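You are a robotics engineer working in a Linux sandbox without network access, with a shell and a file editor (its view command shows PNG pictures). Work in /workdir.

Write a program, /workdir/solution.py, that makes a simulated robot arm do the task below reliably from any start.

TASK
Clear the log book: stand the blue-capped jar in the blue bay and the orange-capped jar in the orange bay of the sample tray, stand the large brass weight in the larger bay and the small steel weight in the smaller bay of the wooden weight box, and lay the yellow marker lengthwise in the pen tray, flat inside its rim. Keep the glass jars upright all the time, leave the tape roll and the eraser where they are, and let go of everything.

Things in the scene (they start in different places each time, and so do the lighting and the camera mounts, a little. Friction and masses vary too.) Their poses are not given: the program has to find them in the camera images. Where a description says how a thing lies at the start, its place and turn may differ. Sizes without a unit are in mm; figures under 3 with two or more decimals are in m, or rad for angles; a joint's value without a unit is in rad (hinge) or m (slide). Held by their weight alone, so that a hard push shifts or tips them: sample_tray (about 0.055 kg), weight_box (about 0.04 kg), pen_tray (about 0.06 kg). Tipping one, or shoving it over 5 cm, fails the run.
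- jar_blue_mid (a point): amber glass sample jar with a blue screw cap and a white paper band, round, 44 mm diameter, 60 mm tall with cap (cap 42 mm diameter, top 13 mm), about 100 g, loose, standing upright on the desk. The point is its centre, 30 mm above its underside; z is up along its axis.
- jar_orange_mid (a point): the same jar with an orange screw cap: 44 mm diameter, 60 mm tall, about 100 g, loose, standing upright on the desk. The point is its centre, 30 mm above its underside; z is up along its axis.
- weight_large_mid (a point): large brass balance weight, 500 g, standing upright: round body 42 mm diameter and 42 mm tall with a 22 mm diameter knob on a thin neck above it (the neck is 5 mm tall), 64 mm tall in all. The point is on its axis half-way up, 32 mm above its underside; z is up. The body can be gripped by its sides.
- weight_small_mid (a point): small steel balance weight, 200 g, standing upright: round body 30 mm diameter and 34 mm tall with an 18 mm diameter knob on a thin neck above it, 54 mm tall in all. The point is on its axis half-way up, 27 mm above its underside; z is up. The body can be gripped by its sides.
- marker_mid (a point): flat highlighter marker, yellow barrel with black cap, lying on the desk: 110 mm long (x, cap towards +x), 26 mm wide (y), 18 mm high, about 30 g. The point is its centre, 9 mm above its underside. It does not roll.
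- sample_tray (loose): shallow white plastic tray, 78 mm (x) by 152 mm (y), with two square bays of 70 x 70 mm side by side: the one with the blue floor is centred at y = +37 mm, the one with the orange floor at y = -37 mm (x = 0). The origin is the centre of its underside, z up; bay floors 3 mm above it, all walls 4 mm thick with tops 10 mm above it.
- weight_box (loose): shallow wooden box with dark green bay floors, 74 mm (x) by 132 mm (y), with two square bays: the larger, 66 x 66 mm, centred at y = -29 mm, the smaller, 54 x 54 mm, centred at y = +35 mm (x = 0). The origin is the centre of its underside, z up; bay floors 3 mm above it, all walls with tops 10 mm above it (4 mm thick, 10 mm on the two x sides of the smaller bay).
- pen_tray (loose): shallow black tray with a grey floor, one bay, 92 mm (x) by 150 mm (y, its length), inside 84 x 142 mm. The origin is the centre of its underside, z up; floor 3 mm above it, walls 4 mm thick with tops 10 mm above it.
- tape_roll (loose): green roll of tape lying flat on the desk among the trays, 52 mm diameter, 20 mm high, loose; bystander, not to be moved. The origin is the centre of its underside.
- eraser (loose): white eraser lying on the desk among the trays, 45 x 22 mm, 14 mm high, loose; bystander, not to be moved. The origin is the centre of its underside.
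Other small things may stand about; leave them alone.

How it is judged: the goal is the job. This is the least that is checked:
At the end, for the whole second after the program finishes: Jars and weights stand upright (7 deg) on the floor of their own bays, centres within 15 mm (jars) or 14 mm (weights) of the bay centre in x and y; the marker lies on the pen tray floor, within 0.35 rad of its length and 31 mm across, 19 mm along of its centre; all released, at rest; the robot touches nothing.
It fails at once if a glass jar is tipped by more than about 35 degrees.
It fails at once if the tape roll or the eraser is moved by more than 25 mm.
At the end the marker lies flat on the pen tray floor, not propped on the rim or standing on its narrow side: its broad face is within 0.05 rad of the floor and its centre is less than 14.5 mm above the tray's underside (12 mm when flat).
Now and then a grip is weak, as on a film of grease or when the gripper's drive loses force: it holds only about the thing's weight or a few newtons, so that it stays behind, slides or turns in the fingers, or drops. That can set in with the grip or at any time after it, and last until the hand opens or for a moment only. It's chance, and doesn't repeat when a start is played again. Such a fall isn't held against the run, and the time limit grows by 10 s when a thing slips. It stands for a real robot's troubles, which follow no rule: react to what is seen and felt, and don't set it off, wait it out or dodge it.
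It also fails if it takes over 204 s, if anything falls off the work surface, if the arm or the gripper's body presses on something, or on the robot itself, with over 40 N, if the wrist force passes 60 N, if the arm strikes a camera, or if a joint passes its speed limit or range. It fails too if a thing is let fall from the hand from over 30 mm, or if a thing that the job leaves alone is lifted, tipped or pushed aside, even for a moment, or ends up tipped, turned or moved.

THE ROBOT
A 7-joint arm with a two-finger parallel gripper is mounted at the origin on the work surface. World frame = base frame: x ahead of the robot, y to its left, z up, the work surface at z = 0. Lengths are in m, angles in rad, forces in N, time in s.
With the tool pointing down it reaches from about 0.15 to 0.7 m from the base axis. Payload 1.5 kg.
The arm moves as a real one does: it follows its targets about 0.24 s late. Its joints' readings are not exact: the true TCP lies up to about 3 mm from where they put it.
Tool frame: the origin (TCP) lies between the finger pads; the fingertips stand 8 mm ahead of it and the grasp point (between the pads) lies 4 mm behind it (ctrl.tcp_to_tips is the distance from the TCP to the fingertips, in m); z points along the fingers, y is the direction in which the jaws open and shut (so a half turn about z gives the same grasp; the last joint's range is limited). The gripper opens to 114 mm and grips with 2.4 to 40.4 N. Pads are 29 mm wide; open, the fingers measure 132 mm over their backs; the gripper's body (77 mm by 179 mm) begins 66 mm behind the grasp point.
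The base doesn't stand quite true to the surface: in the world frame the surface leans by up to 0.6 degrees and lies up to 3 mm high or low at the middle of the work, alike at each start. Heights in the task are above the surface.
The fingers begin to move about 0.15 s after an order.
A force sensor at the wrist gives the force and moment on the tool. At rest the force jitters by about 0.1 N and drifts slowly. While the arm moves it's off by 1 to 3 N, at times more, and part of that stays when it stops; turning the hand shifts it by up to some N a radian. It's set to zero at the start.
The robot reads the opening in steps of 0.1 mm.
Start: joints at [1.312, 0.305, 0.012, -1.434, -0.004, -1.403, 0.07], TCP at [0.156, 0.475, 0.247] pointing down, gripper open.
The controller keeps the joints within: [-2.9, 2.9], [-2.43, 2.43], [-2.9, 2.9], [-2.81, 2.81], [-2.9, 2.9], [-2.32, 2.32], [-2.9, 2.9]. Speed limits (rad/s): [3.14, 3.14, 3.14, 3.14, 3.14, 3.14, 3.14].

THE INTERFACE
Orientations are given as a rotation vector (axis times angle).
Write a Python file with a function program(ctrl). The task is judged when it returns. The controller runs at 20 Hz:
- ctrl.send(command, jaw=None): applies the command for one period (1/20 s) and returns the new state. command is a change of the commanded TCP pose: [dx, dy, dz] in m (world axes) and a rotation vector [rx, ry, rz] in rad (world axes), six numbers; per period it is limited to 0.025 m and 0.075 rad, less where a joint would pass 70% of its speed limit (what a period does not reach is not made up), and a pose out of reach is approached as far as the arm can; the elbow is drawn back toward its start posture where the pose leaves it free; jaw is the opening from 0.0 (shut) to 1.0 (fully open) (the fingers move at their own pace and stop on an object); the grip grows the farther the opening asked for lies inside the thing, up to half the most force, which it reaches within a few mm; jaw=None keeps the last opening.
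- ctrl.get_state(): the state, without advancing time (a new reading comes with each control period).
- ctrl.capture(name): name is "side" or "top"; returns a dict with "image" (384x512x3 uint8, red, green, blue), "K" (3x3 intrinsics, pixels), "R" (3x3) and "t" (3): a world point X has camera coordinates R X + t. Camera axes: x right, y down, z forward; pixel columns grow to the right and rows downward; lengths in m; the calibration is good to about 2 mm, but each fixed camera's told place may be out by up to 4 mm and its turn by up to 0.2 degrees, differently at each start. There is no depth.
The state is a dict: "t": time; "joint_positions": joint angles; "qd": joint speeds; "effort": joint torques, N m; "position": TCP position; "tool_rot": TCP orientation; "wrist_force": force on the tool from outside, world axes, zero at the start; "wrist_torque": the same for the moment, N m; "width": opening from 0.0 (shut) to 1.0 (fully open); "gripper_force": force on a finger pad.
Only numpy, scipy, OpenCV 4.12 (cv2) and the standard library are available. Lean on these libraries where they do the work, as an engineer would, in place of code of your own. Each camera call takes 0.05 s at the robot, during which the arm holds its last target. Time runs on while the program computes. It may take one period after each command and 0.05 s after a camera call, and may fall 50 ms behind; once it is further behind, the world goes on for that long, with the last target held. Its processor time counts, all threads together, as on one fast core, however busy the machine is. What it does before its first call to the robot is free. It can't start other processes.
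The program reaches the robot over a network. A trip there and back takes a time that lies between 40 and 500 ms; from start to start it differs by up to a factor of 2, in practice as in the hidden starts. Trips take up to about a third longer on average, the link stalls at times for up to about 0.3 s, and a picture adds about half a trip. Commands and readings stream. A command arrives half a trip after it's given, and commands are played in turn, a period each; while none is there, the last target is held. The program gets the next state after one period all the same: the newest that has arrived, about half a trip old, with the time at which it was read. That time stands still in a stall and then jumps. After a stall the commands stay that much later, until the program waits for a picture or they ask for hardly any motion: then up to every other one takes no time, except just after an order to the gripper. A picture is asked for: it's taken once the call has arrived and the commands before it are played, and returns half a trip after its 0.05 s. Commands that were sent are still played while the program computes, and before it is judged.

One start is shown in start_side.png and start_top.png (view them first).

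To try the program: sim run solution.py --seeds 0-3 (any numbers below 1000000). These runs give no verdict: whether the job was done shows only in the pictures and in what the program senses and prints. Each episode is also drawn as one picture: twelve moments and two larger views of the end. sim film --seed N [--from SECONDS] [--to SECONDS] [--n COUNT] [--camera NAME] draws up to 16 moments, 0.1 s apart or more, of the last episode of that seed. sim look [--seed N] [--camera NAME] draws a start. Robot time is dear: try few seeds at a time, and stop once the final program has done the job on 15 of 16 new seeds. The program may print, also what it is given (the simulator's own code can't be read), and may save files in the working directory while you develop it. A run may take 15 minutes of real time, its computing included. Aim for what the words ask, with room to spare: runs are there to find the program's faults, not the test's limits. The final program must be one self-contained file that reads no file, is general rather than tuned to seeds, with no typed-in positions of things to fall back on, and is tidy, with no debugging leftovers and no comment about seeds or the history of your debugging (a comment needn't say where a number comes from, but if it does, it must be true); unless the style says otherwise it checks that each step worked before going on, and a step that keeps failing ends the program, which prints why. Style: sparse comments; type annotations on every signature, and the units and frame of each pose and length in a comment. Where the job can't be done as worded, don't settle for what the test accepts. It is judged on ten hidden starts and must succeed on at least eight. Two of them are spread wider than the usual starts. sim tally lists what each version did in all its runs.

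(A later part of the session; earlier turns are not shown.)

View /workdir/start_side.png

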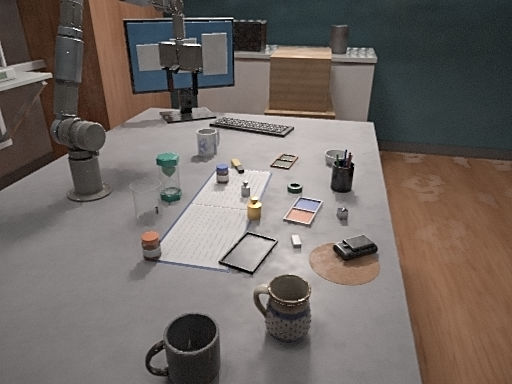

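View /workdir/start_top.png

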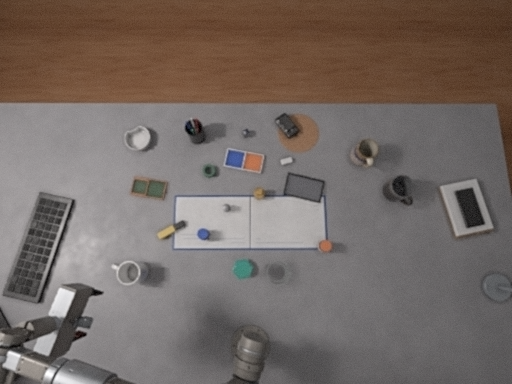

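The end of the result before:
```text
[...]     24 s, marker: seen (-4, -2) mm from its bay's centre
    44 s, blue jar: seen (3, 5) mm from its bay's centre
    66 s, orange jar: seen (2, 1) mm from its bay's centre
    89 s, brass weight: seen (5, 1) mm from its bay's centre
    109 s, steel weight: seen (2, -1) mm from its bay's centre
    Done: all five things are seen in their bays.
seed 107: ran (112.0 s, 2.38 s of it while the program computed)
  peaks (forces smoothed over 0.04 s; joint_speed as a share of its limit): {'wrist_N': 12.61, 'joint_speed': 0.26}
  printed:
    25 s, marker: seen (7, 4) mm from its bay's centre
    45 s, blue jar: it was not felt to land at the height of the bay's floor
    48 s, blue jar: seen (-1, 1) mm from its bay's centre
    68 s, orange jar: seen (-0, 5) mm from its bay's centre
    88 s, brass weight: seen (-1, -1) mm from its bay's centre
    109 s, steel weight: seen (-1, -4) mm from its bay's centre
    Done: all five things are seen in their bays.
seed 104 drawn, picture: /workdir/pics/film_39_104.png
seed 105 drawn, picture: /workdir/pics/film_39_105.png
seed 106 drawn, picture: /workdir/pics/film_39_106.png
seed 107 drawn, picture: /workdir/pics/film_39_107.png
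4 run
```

```bash
cd /workdir; cat > ends.py <<'E'
import cv2,glob,sys,numpy as np
ims=[]
for s in sys.argv[1:]:
    im=cv2.imread(sorted(glob.glob(f'pics/film_*_{s}.png'))[0])[675:]
    a=np.hstack([cv2.resize(im[140:320,130:450],(640,360),interpolation=cv2.INTER_CUBIC),cv2.resize(im[165:375,780:1060],(480,360),interpolation=cv2.INTER_CUBIC)]); cv2.putText(a,s,(5,25),0,.8,(0,255,255),2); ims.append(a)
cv2.imwrite('m.png',np.vstack([np.hstack(ims[i:i+2]) for i in range(0,len(ims),2)]))
E
python3 ends.py 100 101 102 103 104 105 106 107; sim film --seed 103 --from 35 --to 54 --n 16 --camera side
```

View /workdir/m.png

```text
picture: /workdir/pics/part_0_103.png
```

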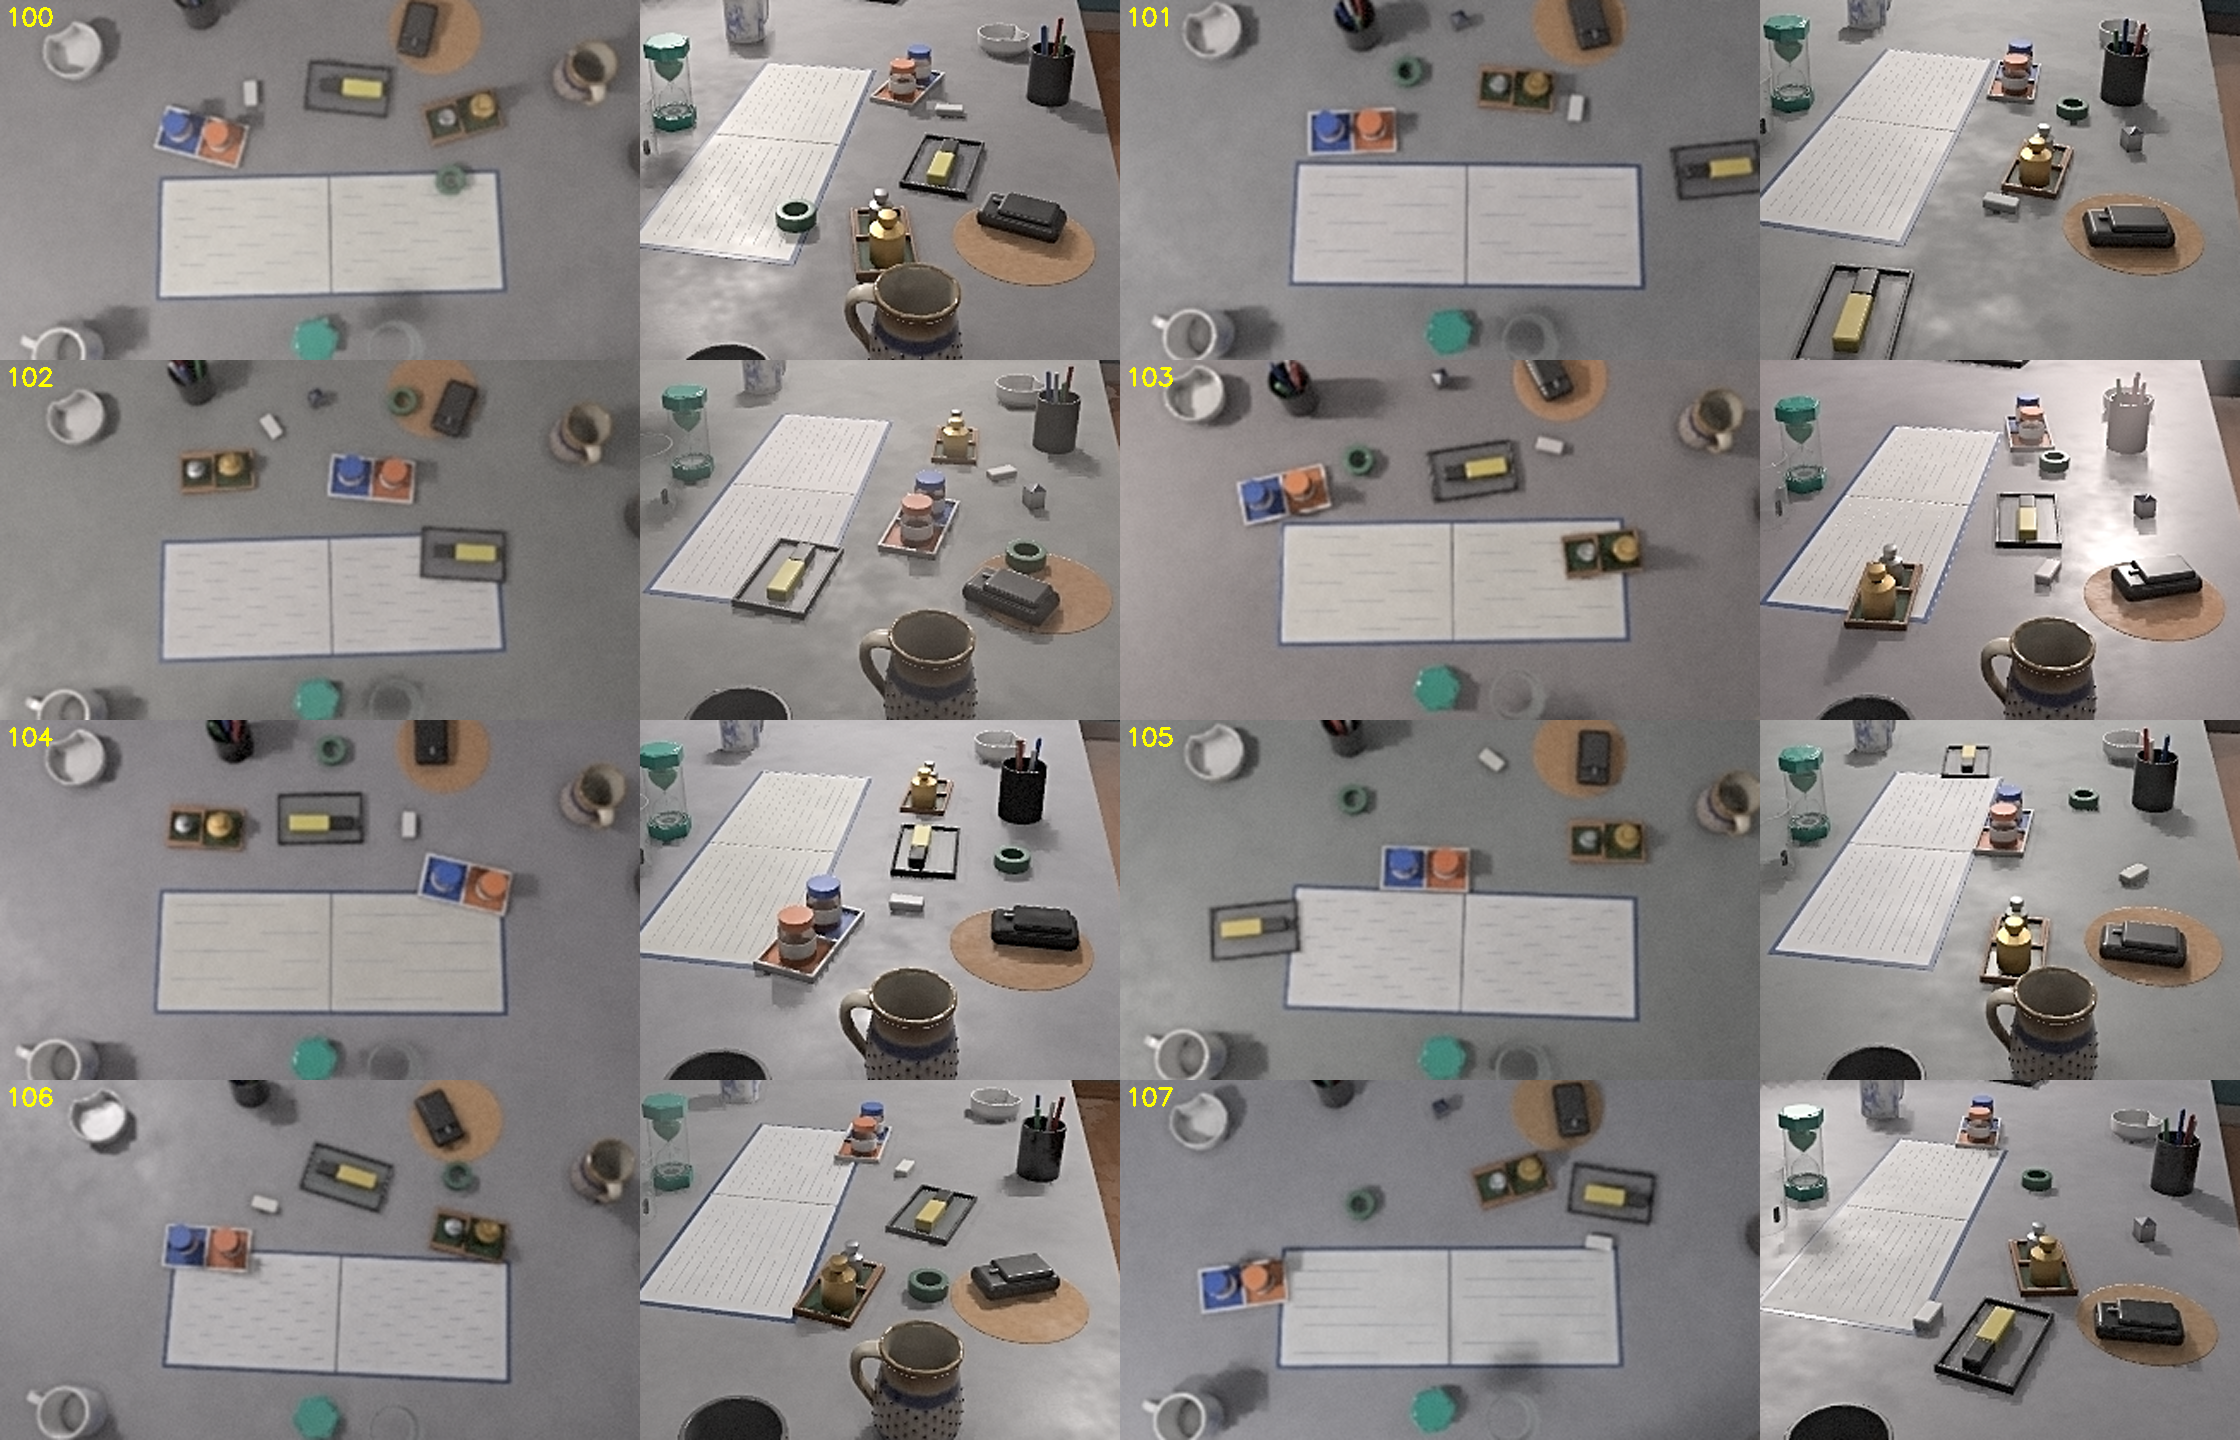

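View /workdir/pics/part_0_103.png

```bash
cd /workdir; sim tally | tail -2; sim run solution.py --seeds 108-111; sim run solution.py --seeds 112-115; sim tally | tail -2; python3 ends.py 108 109 110 111 112 113 114 115
```

View /workdir/m.png

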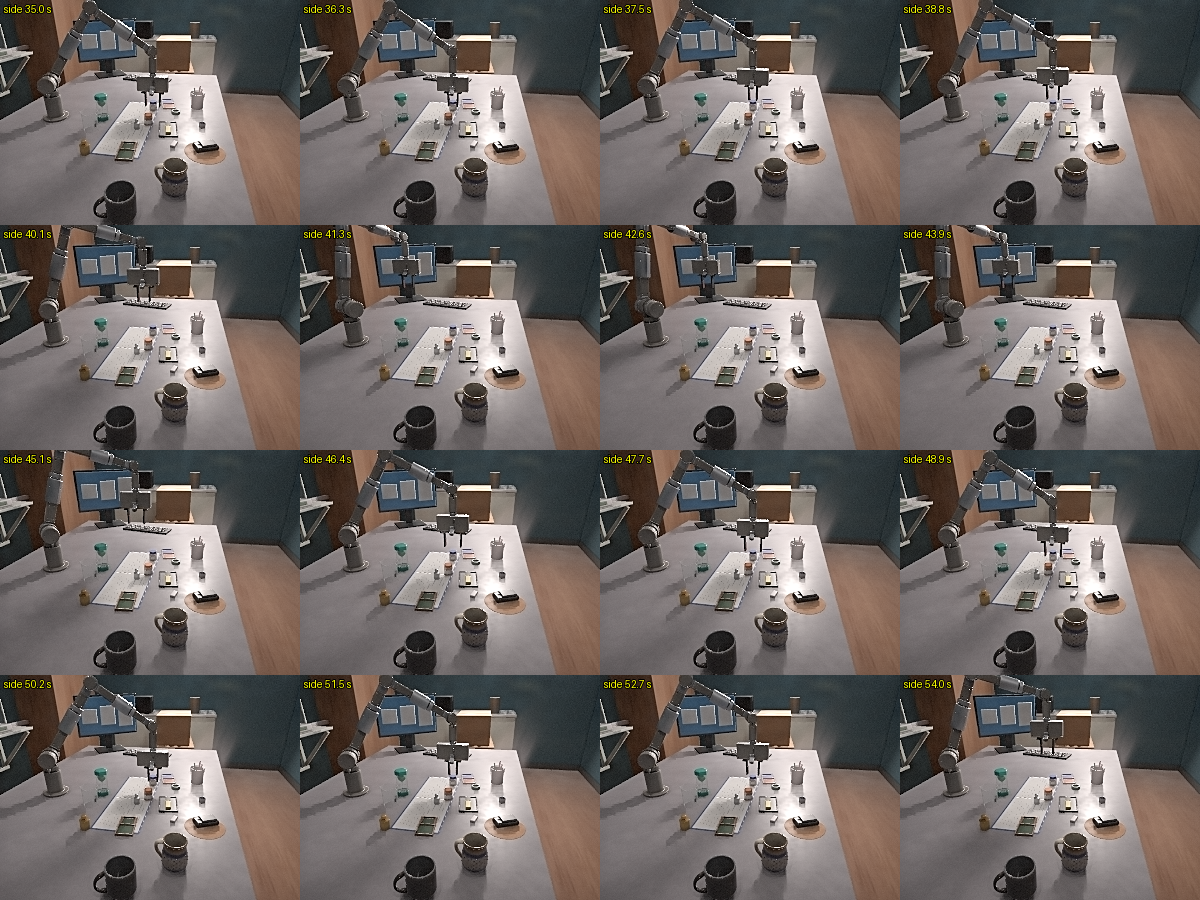

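```text
version 7, inj.py: 2 runs, on seeds 6,18; peak wrist force 12 N, highest fall 49 mm, largest shift of a thing to be left alone 0 mm
version 8, solution.py as it stands: 8 runs, on seeds 100-107; peak wrist force 17 N, highest fall 0 mm, largest shift of a thing to be left alone 0 mm
seed 108: ran (110.57 s, 2.48 s of it while the program computed)
  peaks (forces smoothed over 0.04 s; joint_speed as a share of its limit): {'wrist_N': 15.39, 'joint_speed': 0.43}
  printed:
    24 s, marker: seen (-3, 8) mm from its bay's centre
    45 s, blue jar: seen (-0, -1) mm from its bay's centre
    63 s, orange jar: seen (-1, 5) mm from its bay's centre
    85 s, brass weight: seen (5, 2) mm from its bay's centre
    108 s, steel weight: seen (2, 4) mm from its bay's centre
    Done: all five things are seen in their bays.
seed 109: ran (119.05 s, 2.41 s of it while the program computed)
  peaks (forces smoothed over 0.04 s; joint_speed as a share of its limit): {'wrist_N': 11.74, 'joint_speed': 0.53}
  printed:
    25 s, marker: seen (-4, -6) mm from its bay's centre
    50 s, blue jar: seen (-3, 2) mm from its bay's centre
    72 s, orange jar: seen (-2, 0) mm from its bay's centre
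    96 s, brass weight: seen (-0, 1) mm from its bay's centre
    116 s, steel weight: seen (2, 2) mm from its bay's centre
    Done: all five things are seen in their bays.
seed 110: ran (118.22 s, 2.49 s of it while the program computed)
  peaks (forces smoothed over 0.04 s; joint_speed as a share of its limit): {'wrist_N': 13.5, 'joint_speed': 0.31}
  printed:
    25 s, marker: seen (-0, 1) mm from its bay's centre
    52 s, blue jar: seen (-1, -8) mm from its bay's centre
    70 s, orange jar: seen (-1, 5) mm from its bay's centre
    95 s, brass weight: seen (2, 1) mm from its bay's centre
    115 s, steel weight: seen (1, 1) mm from its bay's centre
    Done: all five things are seen in their bays.
seed 111: ran (119.7 s, 2.37 s of it while the program computed)
  peaks (forces smoothed over 0.04 s; joint_speed as a share of its limit): {'wrist_N': 14.29, 'joint_speed': 0.64}
  printed:
    26 s, marker: seen (1, -1) mm from its bay's centre
    48 s, blue jar: seen (-1, 2) mm from its bay's centre
    72 s, orange jar: seen (-1, -0) mm from its bay's centre
    94 s, brass weight: seen (-0, -1) mm from its bay's centre
    116 s, steel weight: seen (-1, 0) mm from its bay's centre
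    Done: all five things are seen in their bays.
seed 108 drawn, picture: /workdir/pics/film_43_108.png
seed 109 drawn, picture: /workdir/pics/film_43_109.png
seed 110 drawn, picture: /workdir/pics/film_43_110.png
seed 111 drawn, picture: /workdir/pics/film_43_111.png
4 run
seed 112: ran (115.0 s, 2.33 s of it while the program computed)
  peaks (forces smoothed over 0.04 s; joint_speed as a share of its limit): {'wrist_N': 14.85, 'joint_speed': 0.5}
  printed:
    24 s, marker: seen (3, -1) mm from its bay's centre
    46 s, blue jar: seen (-2, 3) mm from its bay's centre
    69 s, orange jar: seen (-3, 3) mm from its bay's centre
    92 s, brass weight: seen (2, 1) mm from its bay's centre
    112 s, steel weight: seen (0, 1) mm from its bay's centre
    Done: all five things are seen in their bays.
seed 113: ran (127.84 s, 2.33 s of it while the program computed)
  peaks (forces smoothed over 0.04 s; joint_speed as a share of its limit): {'wrist_N': 19.21, 'joint_speed': 0.49}
  printed:
    30 s, marker: seen (1, -3) mm from its bay's centre
    54 s, blue jar: seen (1, 9) mm from its bay's centre
    76 s, orange jar: seen (1, 4) mm from its bay's centre
    103 s, brass weight: seen (2, 2) mm from its bay's centre
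    125 s, steel weight: seen (1, 3) mm from its bay's centre
    Done: all five things are seen in their bays.
seed 114: ran (125.25 s, 2.2 s of it while the program computed)
  peaks (forces smoothed over 0.04 s; joint_speed as a share of its limit): {'wrist_N': 13.44, 'joint_speed': 0.58}
  printed:
    29 s, marker: seen (3, 0) mm from its bay's centre
    51 s, blue jar: seen (0, 1) mm from its bay's centre
    73 s, orange jar: seen (7, 5) mm from its bay's centre
    100 s, brass weight: seen (5, -0) mm from its bay's centre
    122 s, steel weight: seen (4, -3) mm from its bay's centre
    Done: all five things are seen in their bays.
seed 115: ran (116.25 s, 2.27 s of it while the program computed)
  peaks (forces smoothed over 0.04 s; joint_speed as a share of its limit): {'wrist_N': 14.98, 'joint_speed': 0.56}
  printed:
    25 s, marker: seen (2, -0) mm from its bay's centre
    50 s, blue jar: seen (2, 2) mm from its bay's centre
    72 s, orange jar: seen (4, 4) mm from its bay's centre
    93 s, brass weight: seen (3, 3) mm from its bay's centre
    113 s, steel weight: seen (-2, 8) mm from its bay's centre
    Done: all five things are seen in their bays.
seed 112 drawn, picture: /workdir/pics/film_47_112.png
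seed 113 drawn, picture: /workdir/pics/film_47_113.png
seed 114 drawn, picture: /workdir/pics/film_47_114.png
seed 115 drawn, picture: /workdir/pics/film_47_115.png
4 run
version 7, inj.py: 2 runs, on seeds 6,18; peak wrist force 12 N, highest fall 49 mm, largest shift of a thing to be left alone 0 mm
version 8, solution.py as it stands: 16 runs, on seeds 100-115; peak wrist force 19 N, highest fall 0 mm, largest shift of a thing to be left alone 0 mm
```

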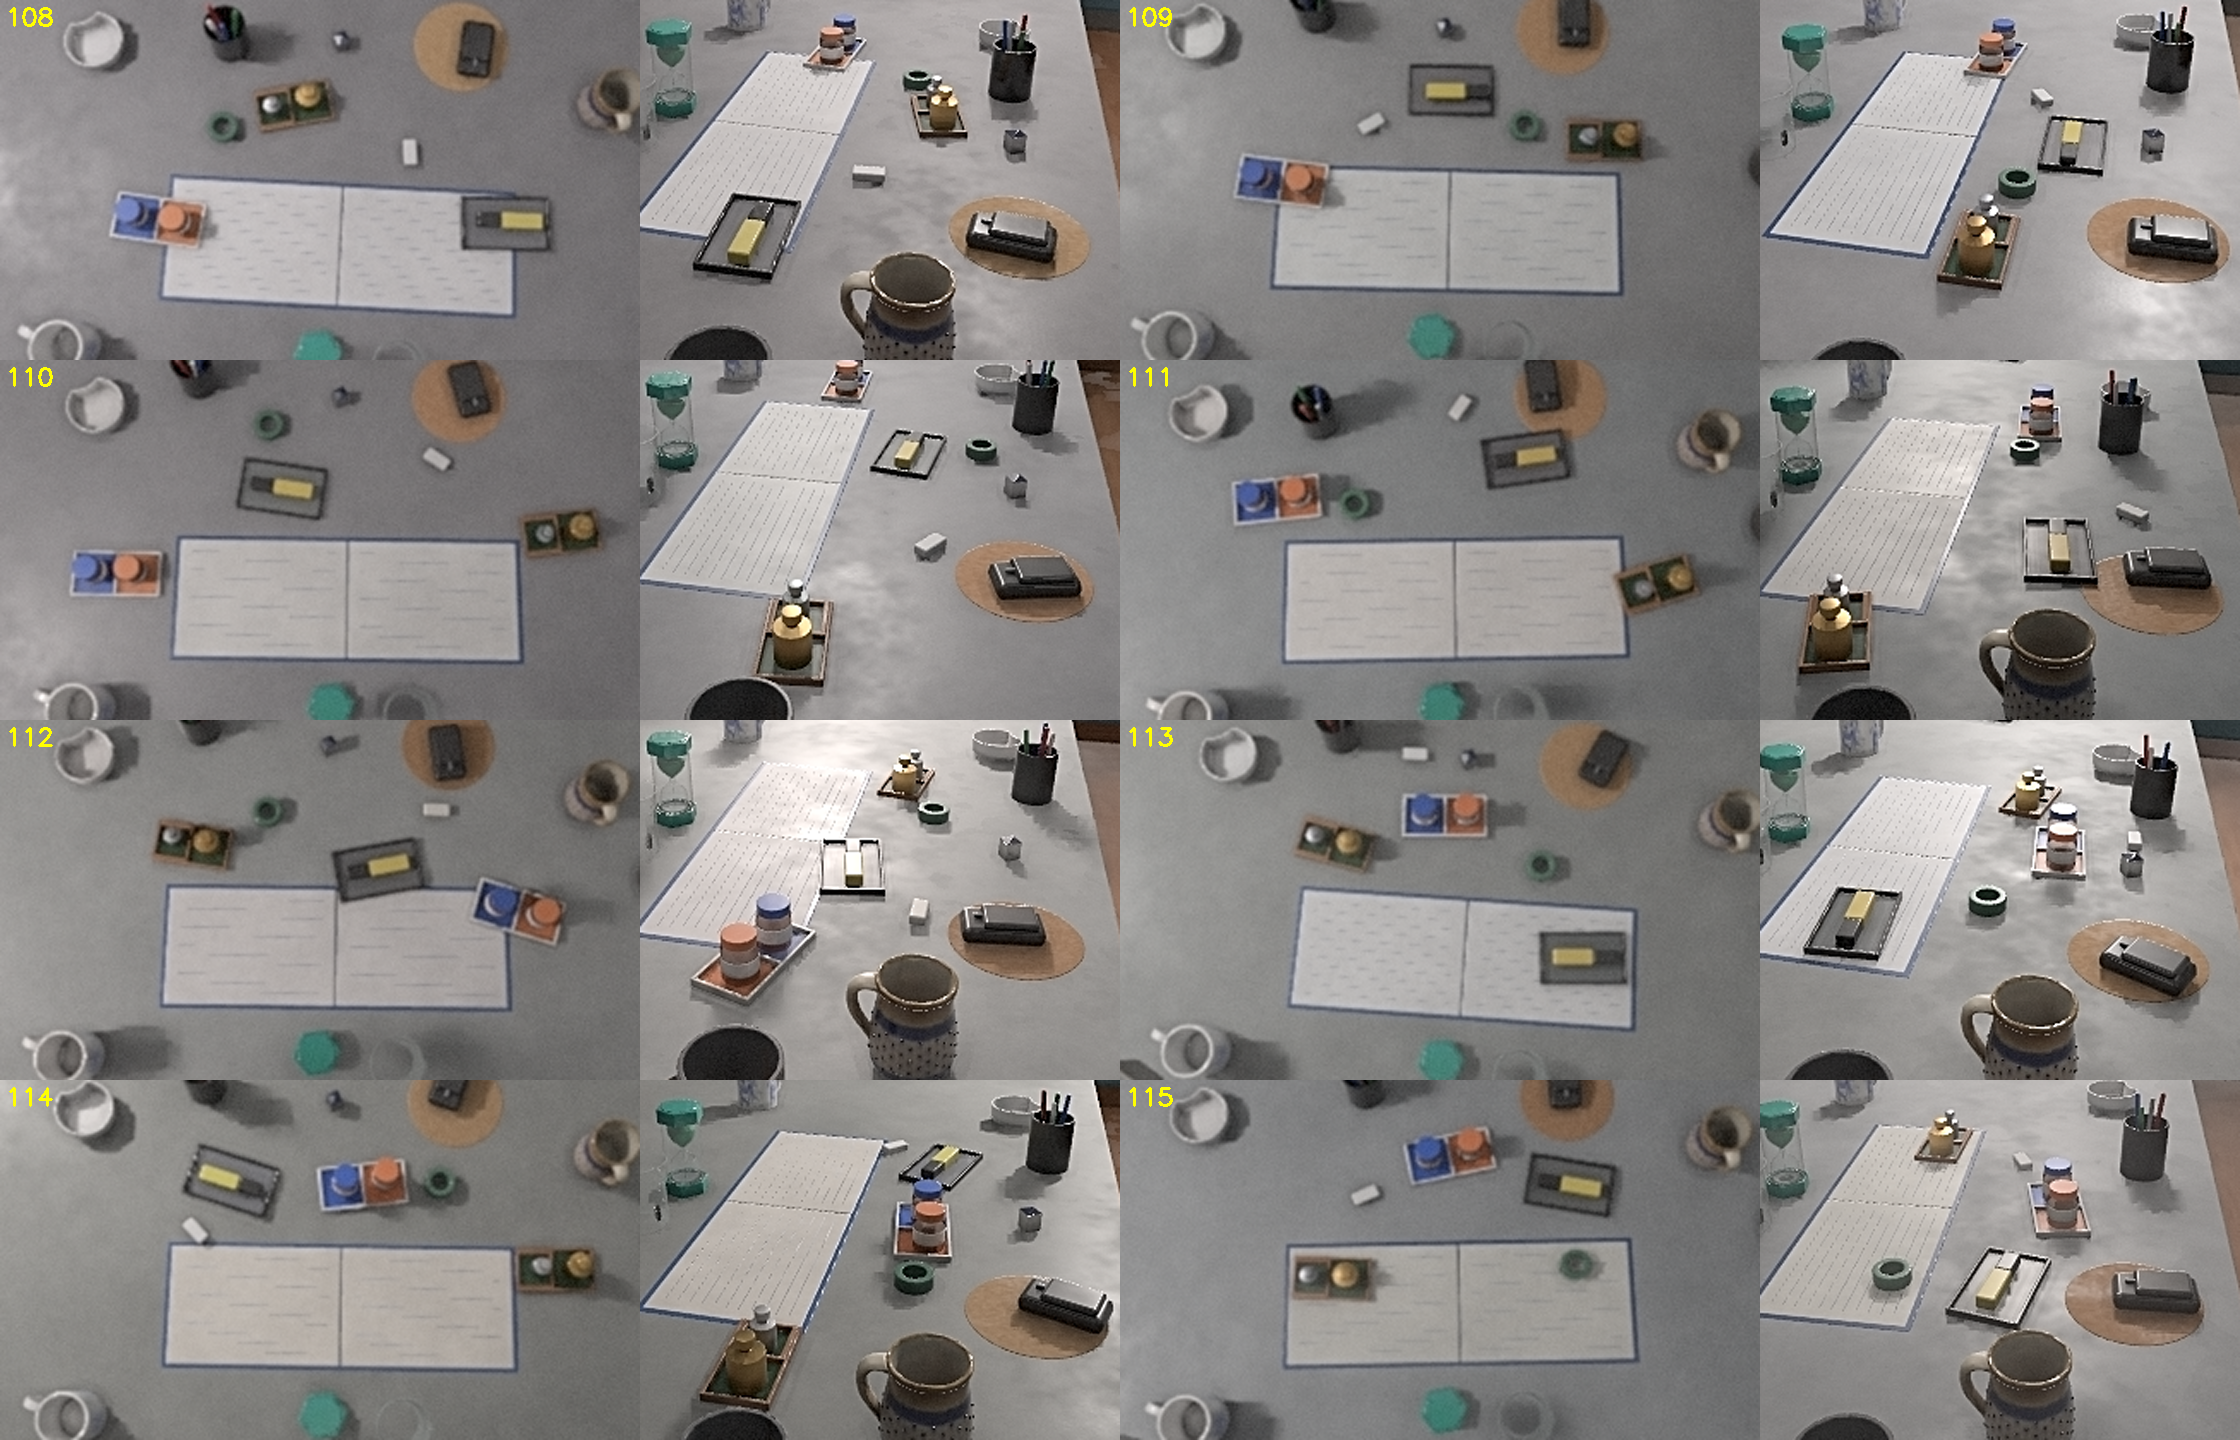

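```bash
cd /workdir; md5sum solution.py; grep -n "print(\|open(\|seed" solution.py; awk 'length>100' solution.py | wc -l; python3 - <<'E'
import ast
t=ast.parse(open('solution.py').read())
print([f.name for f in ast.walk(t) if isinstance(f,ast.FunctionDef) and (f.returns is None or any(a.annotation is None and a.arg!='self' for a in f.args.args))])
E
mkdir -p dev && mv t?.py dev.py ed.py ends.py tl.py grab.py probe.py hook.py dbg.py inj.py vision.py m*.png v?.png s.png t.png data runs dev/; ls
```

```text
61d46ec53f37a1ca18b49388aa0708c7  solution.py
936:            print(f"{arm.state['t']:.0f} s, {name}: {setback}")
943:        print(f"{arm.state['t']:.0f} s, {name}: seen ({x:.0f}, {y:.0f}) mm from its bay's centre")
949:        print("Done: all five things are seen in their bays.")
951:        print(f"Stopped: {failure}.")
0
[]
dev
pics
solution.py
start_side.png
start_top.png
mv: cannot stat 'tl.py': No such file or directory
```

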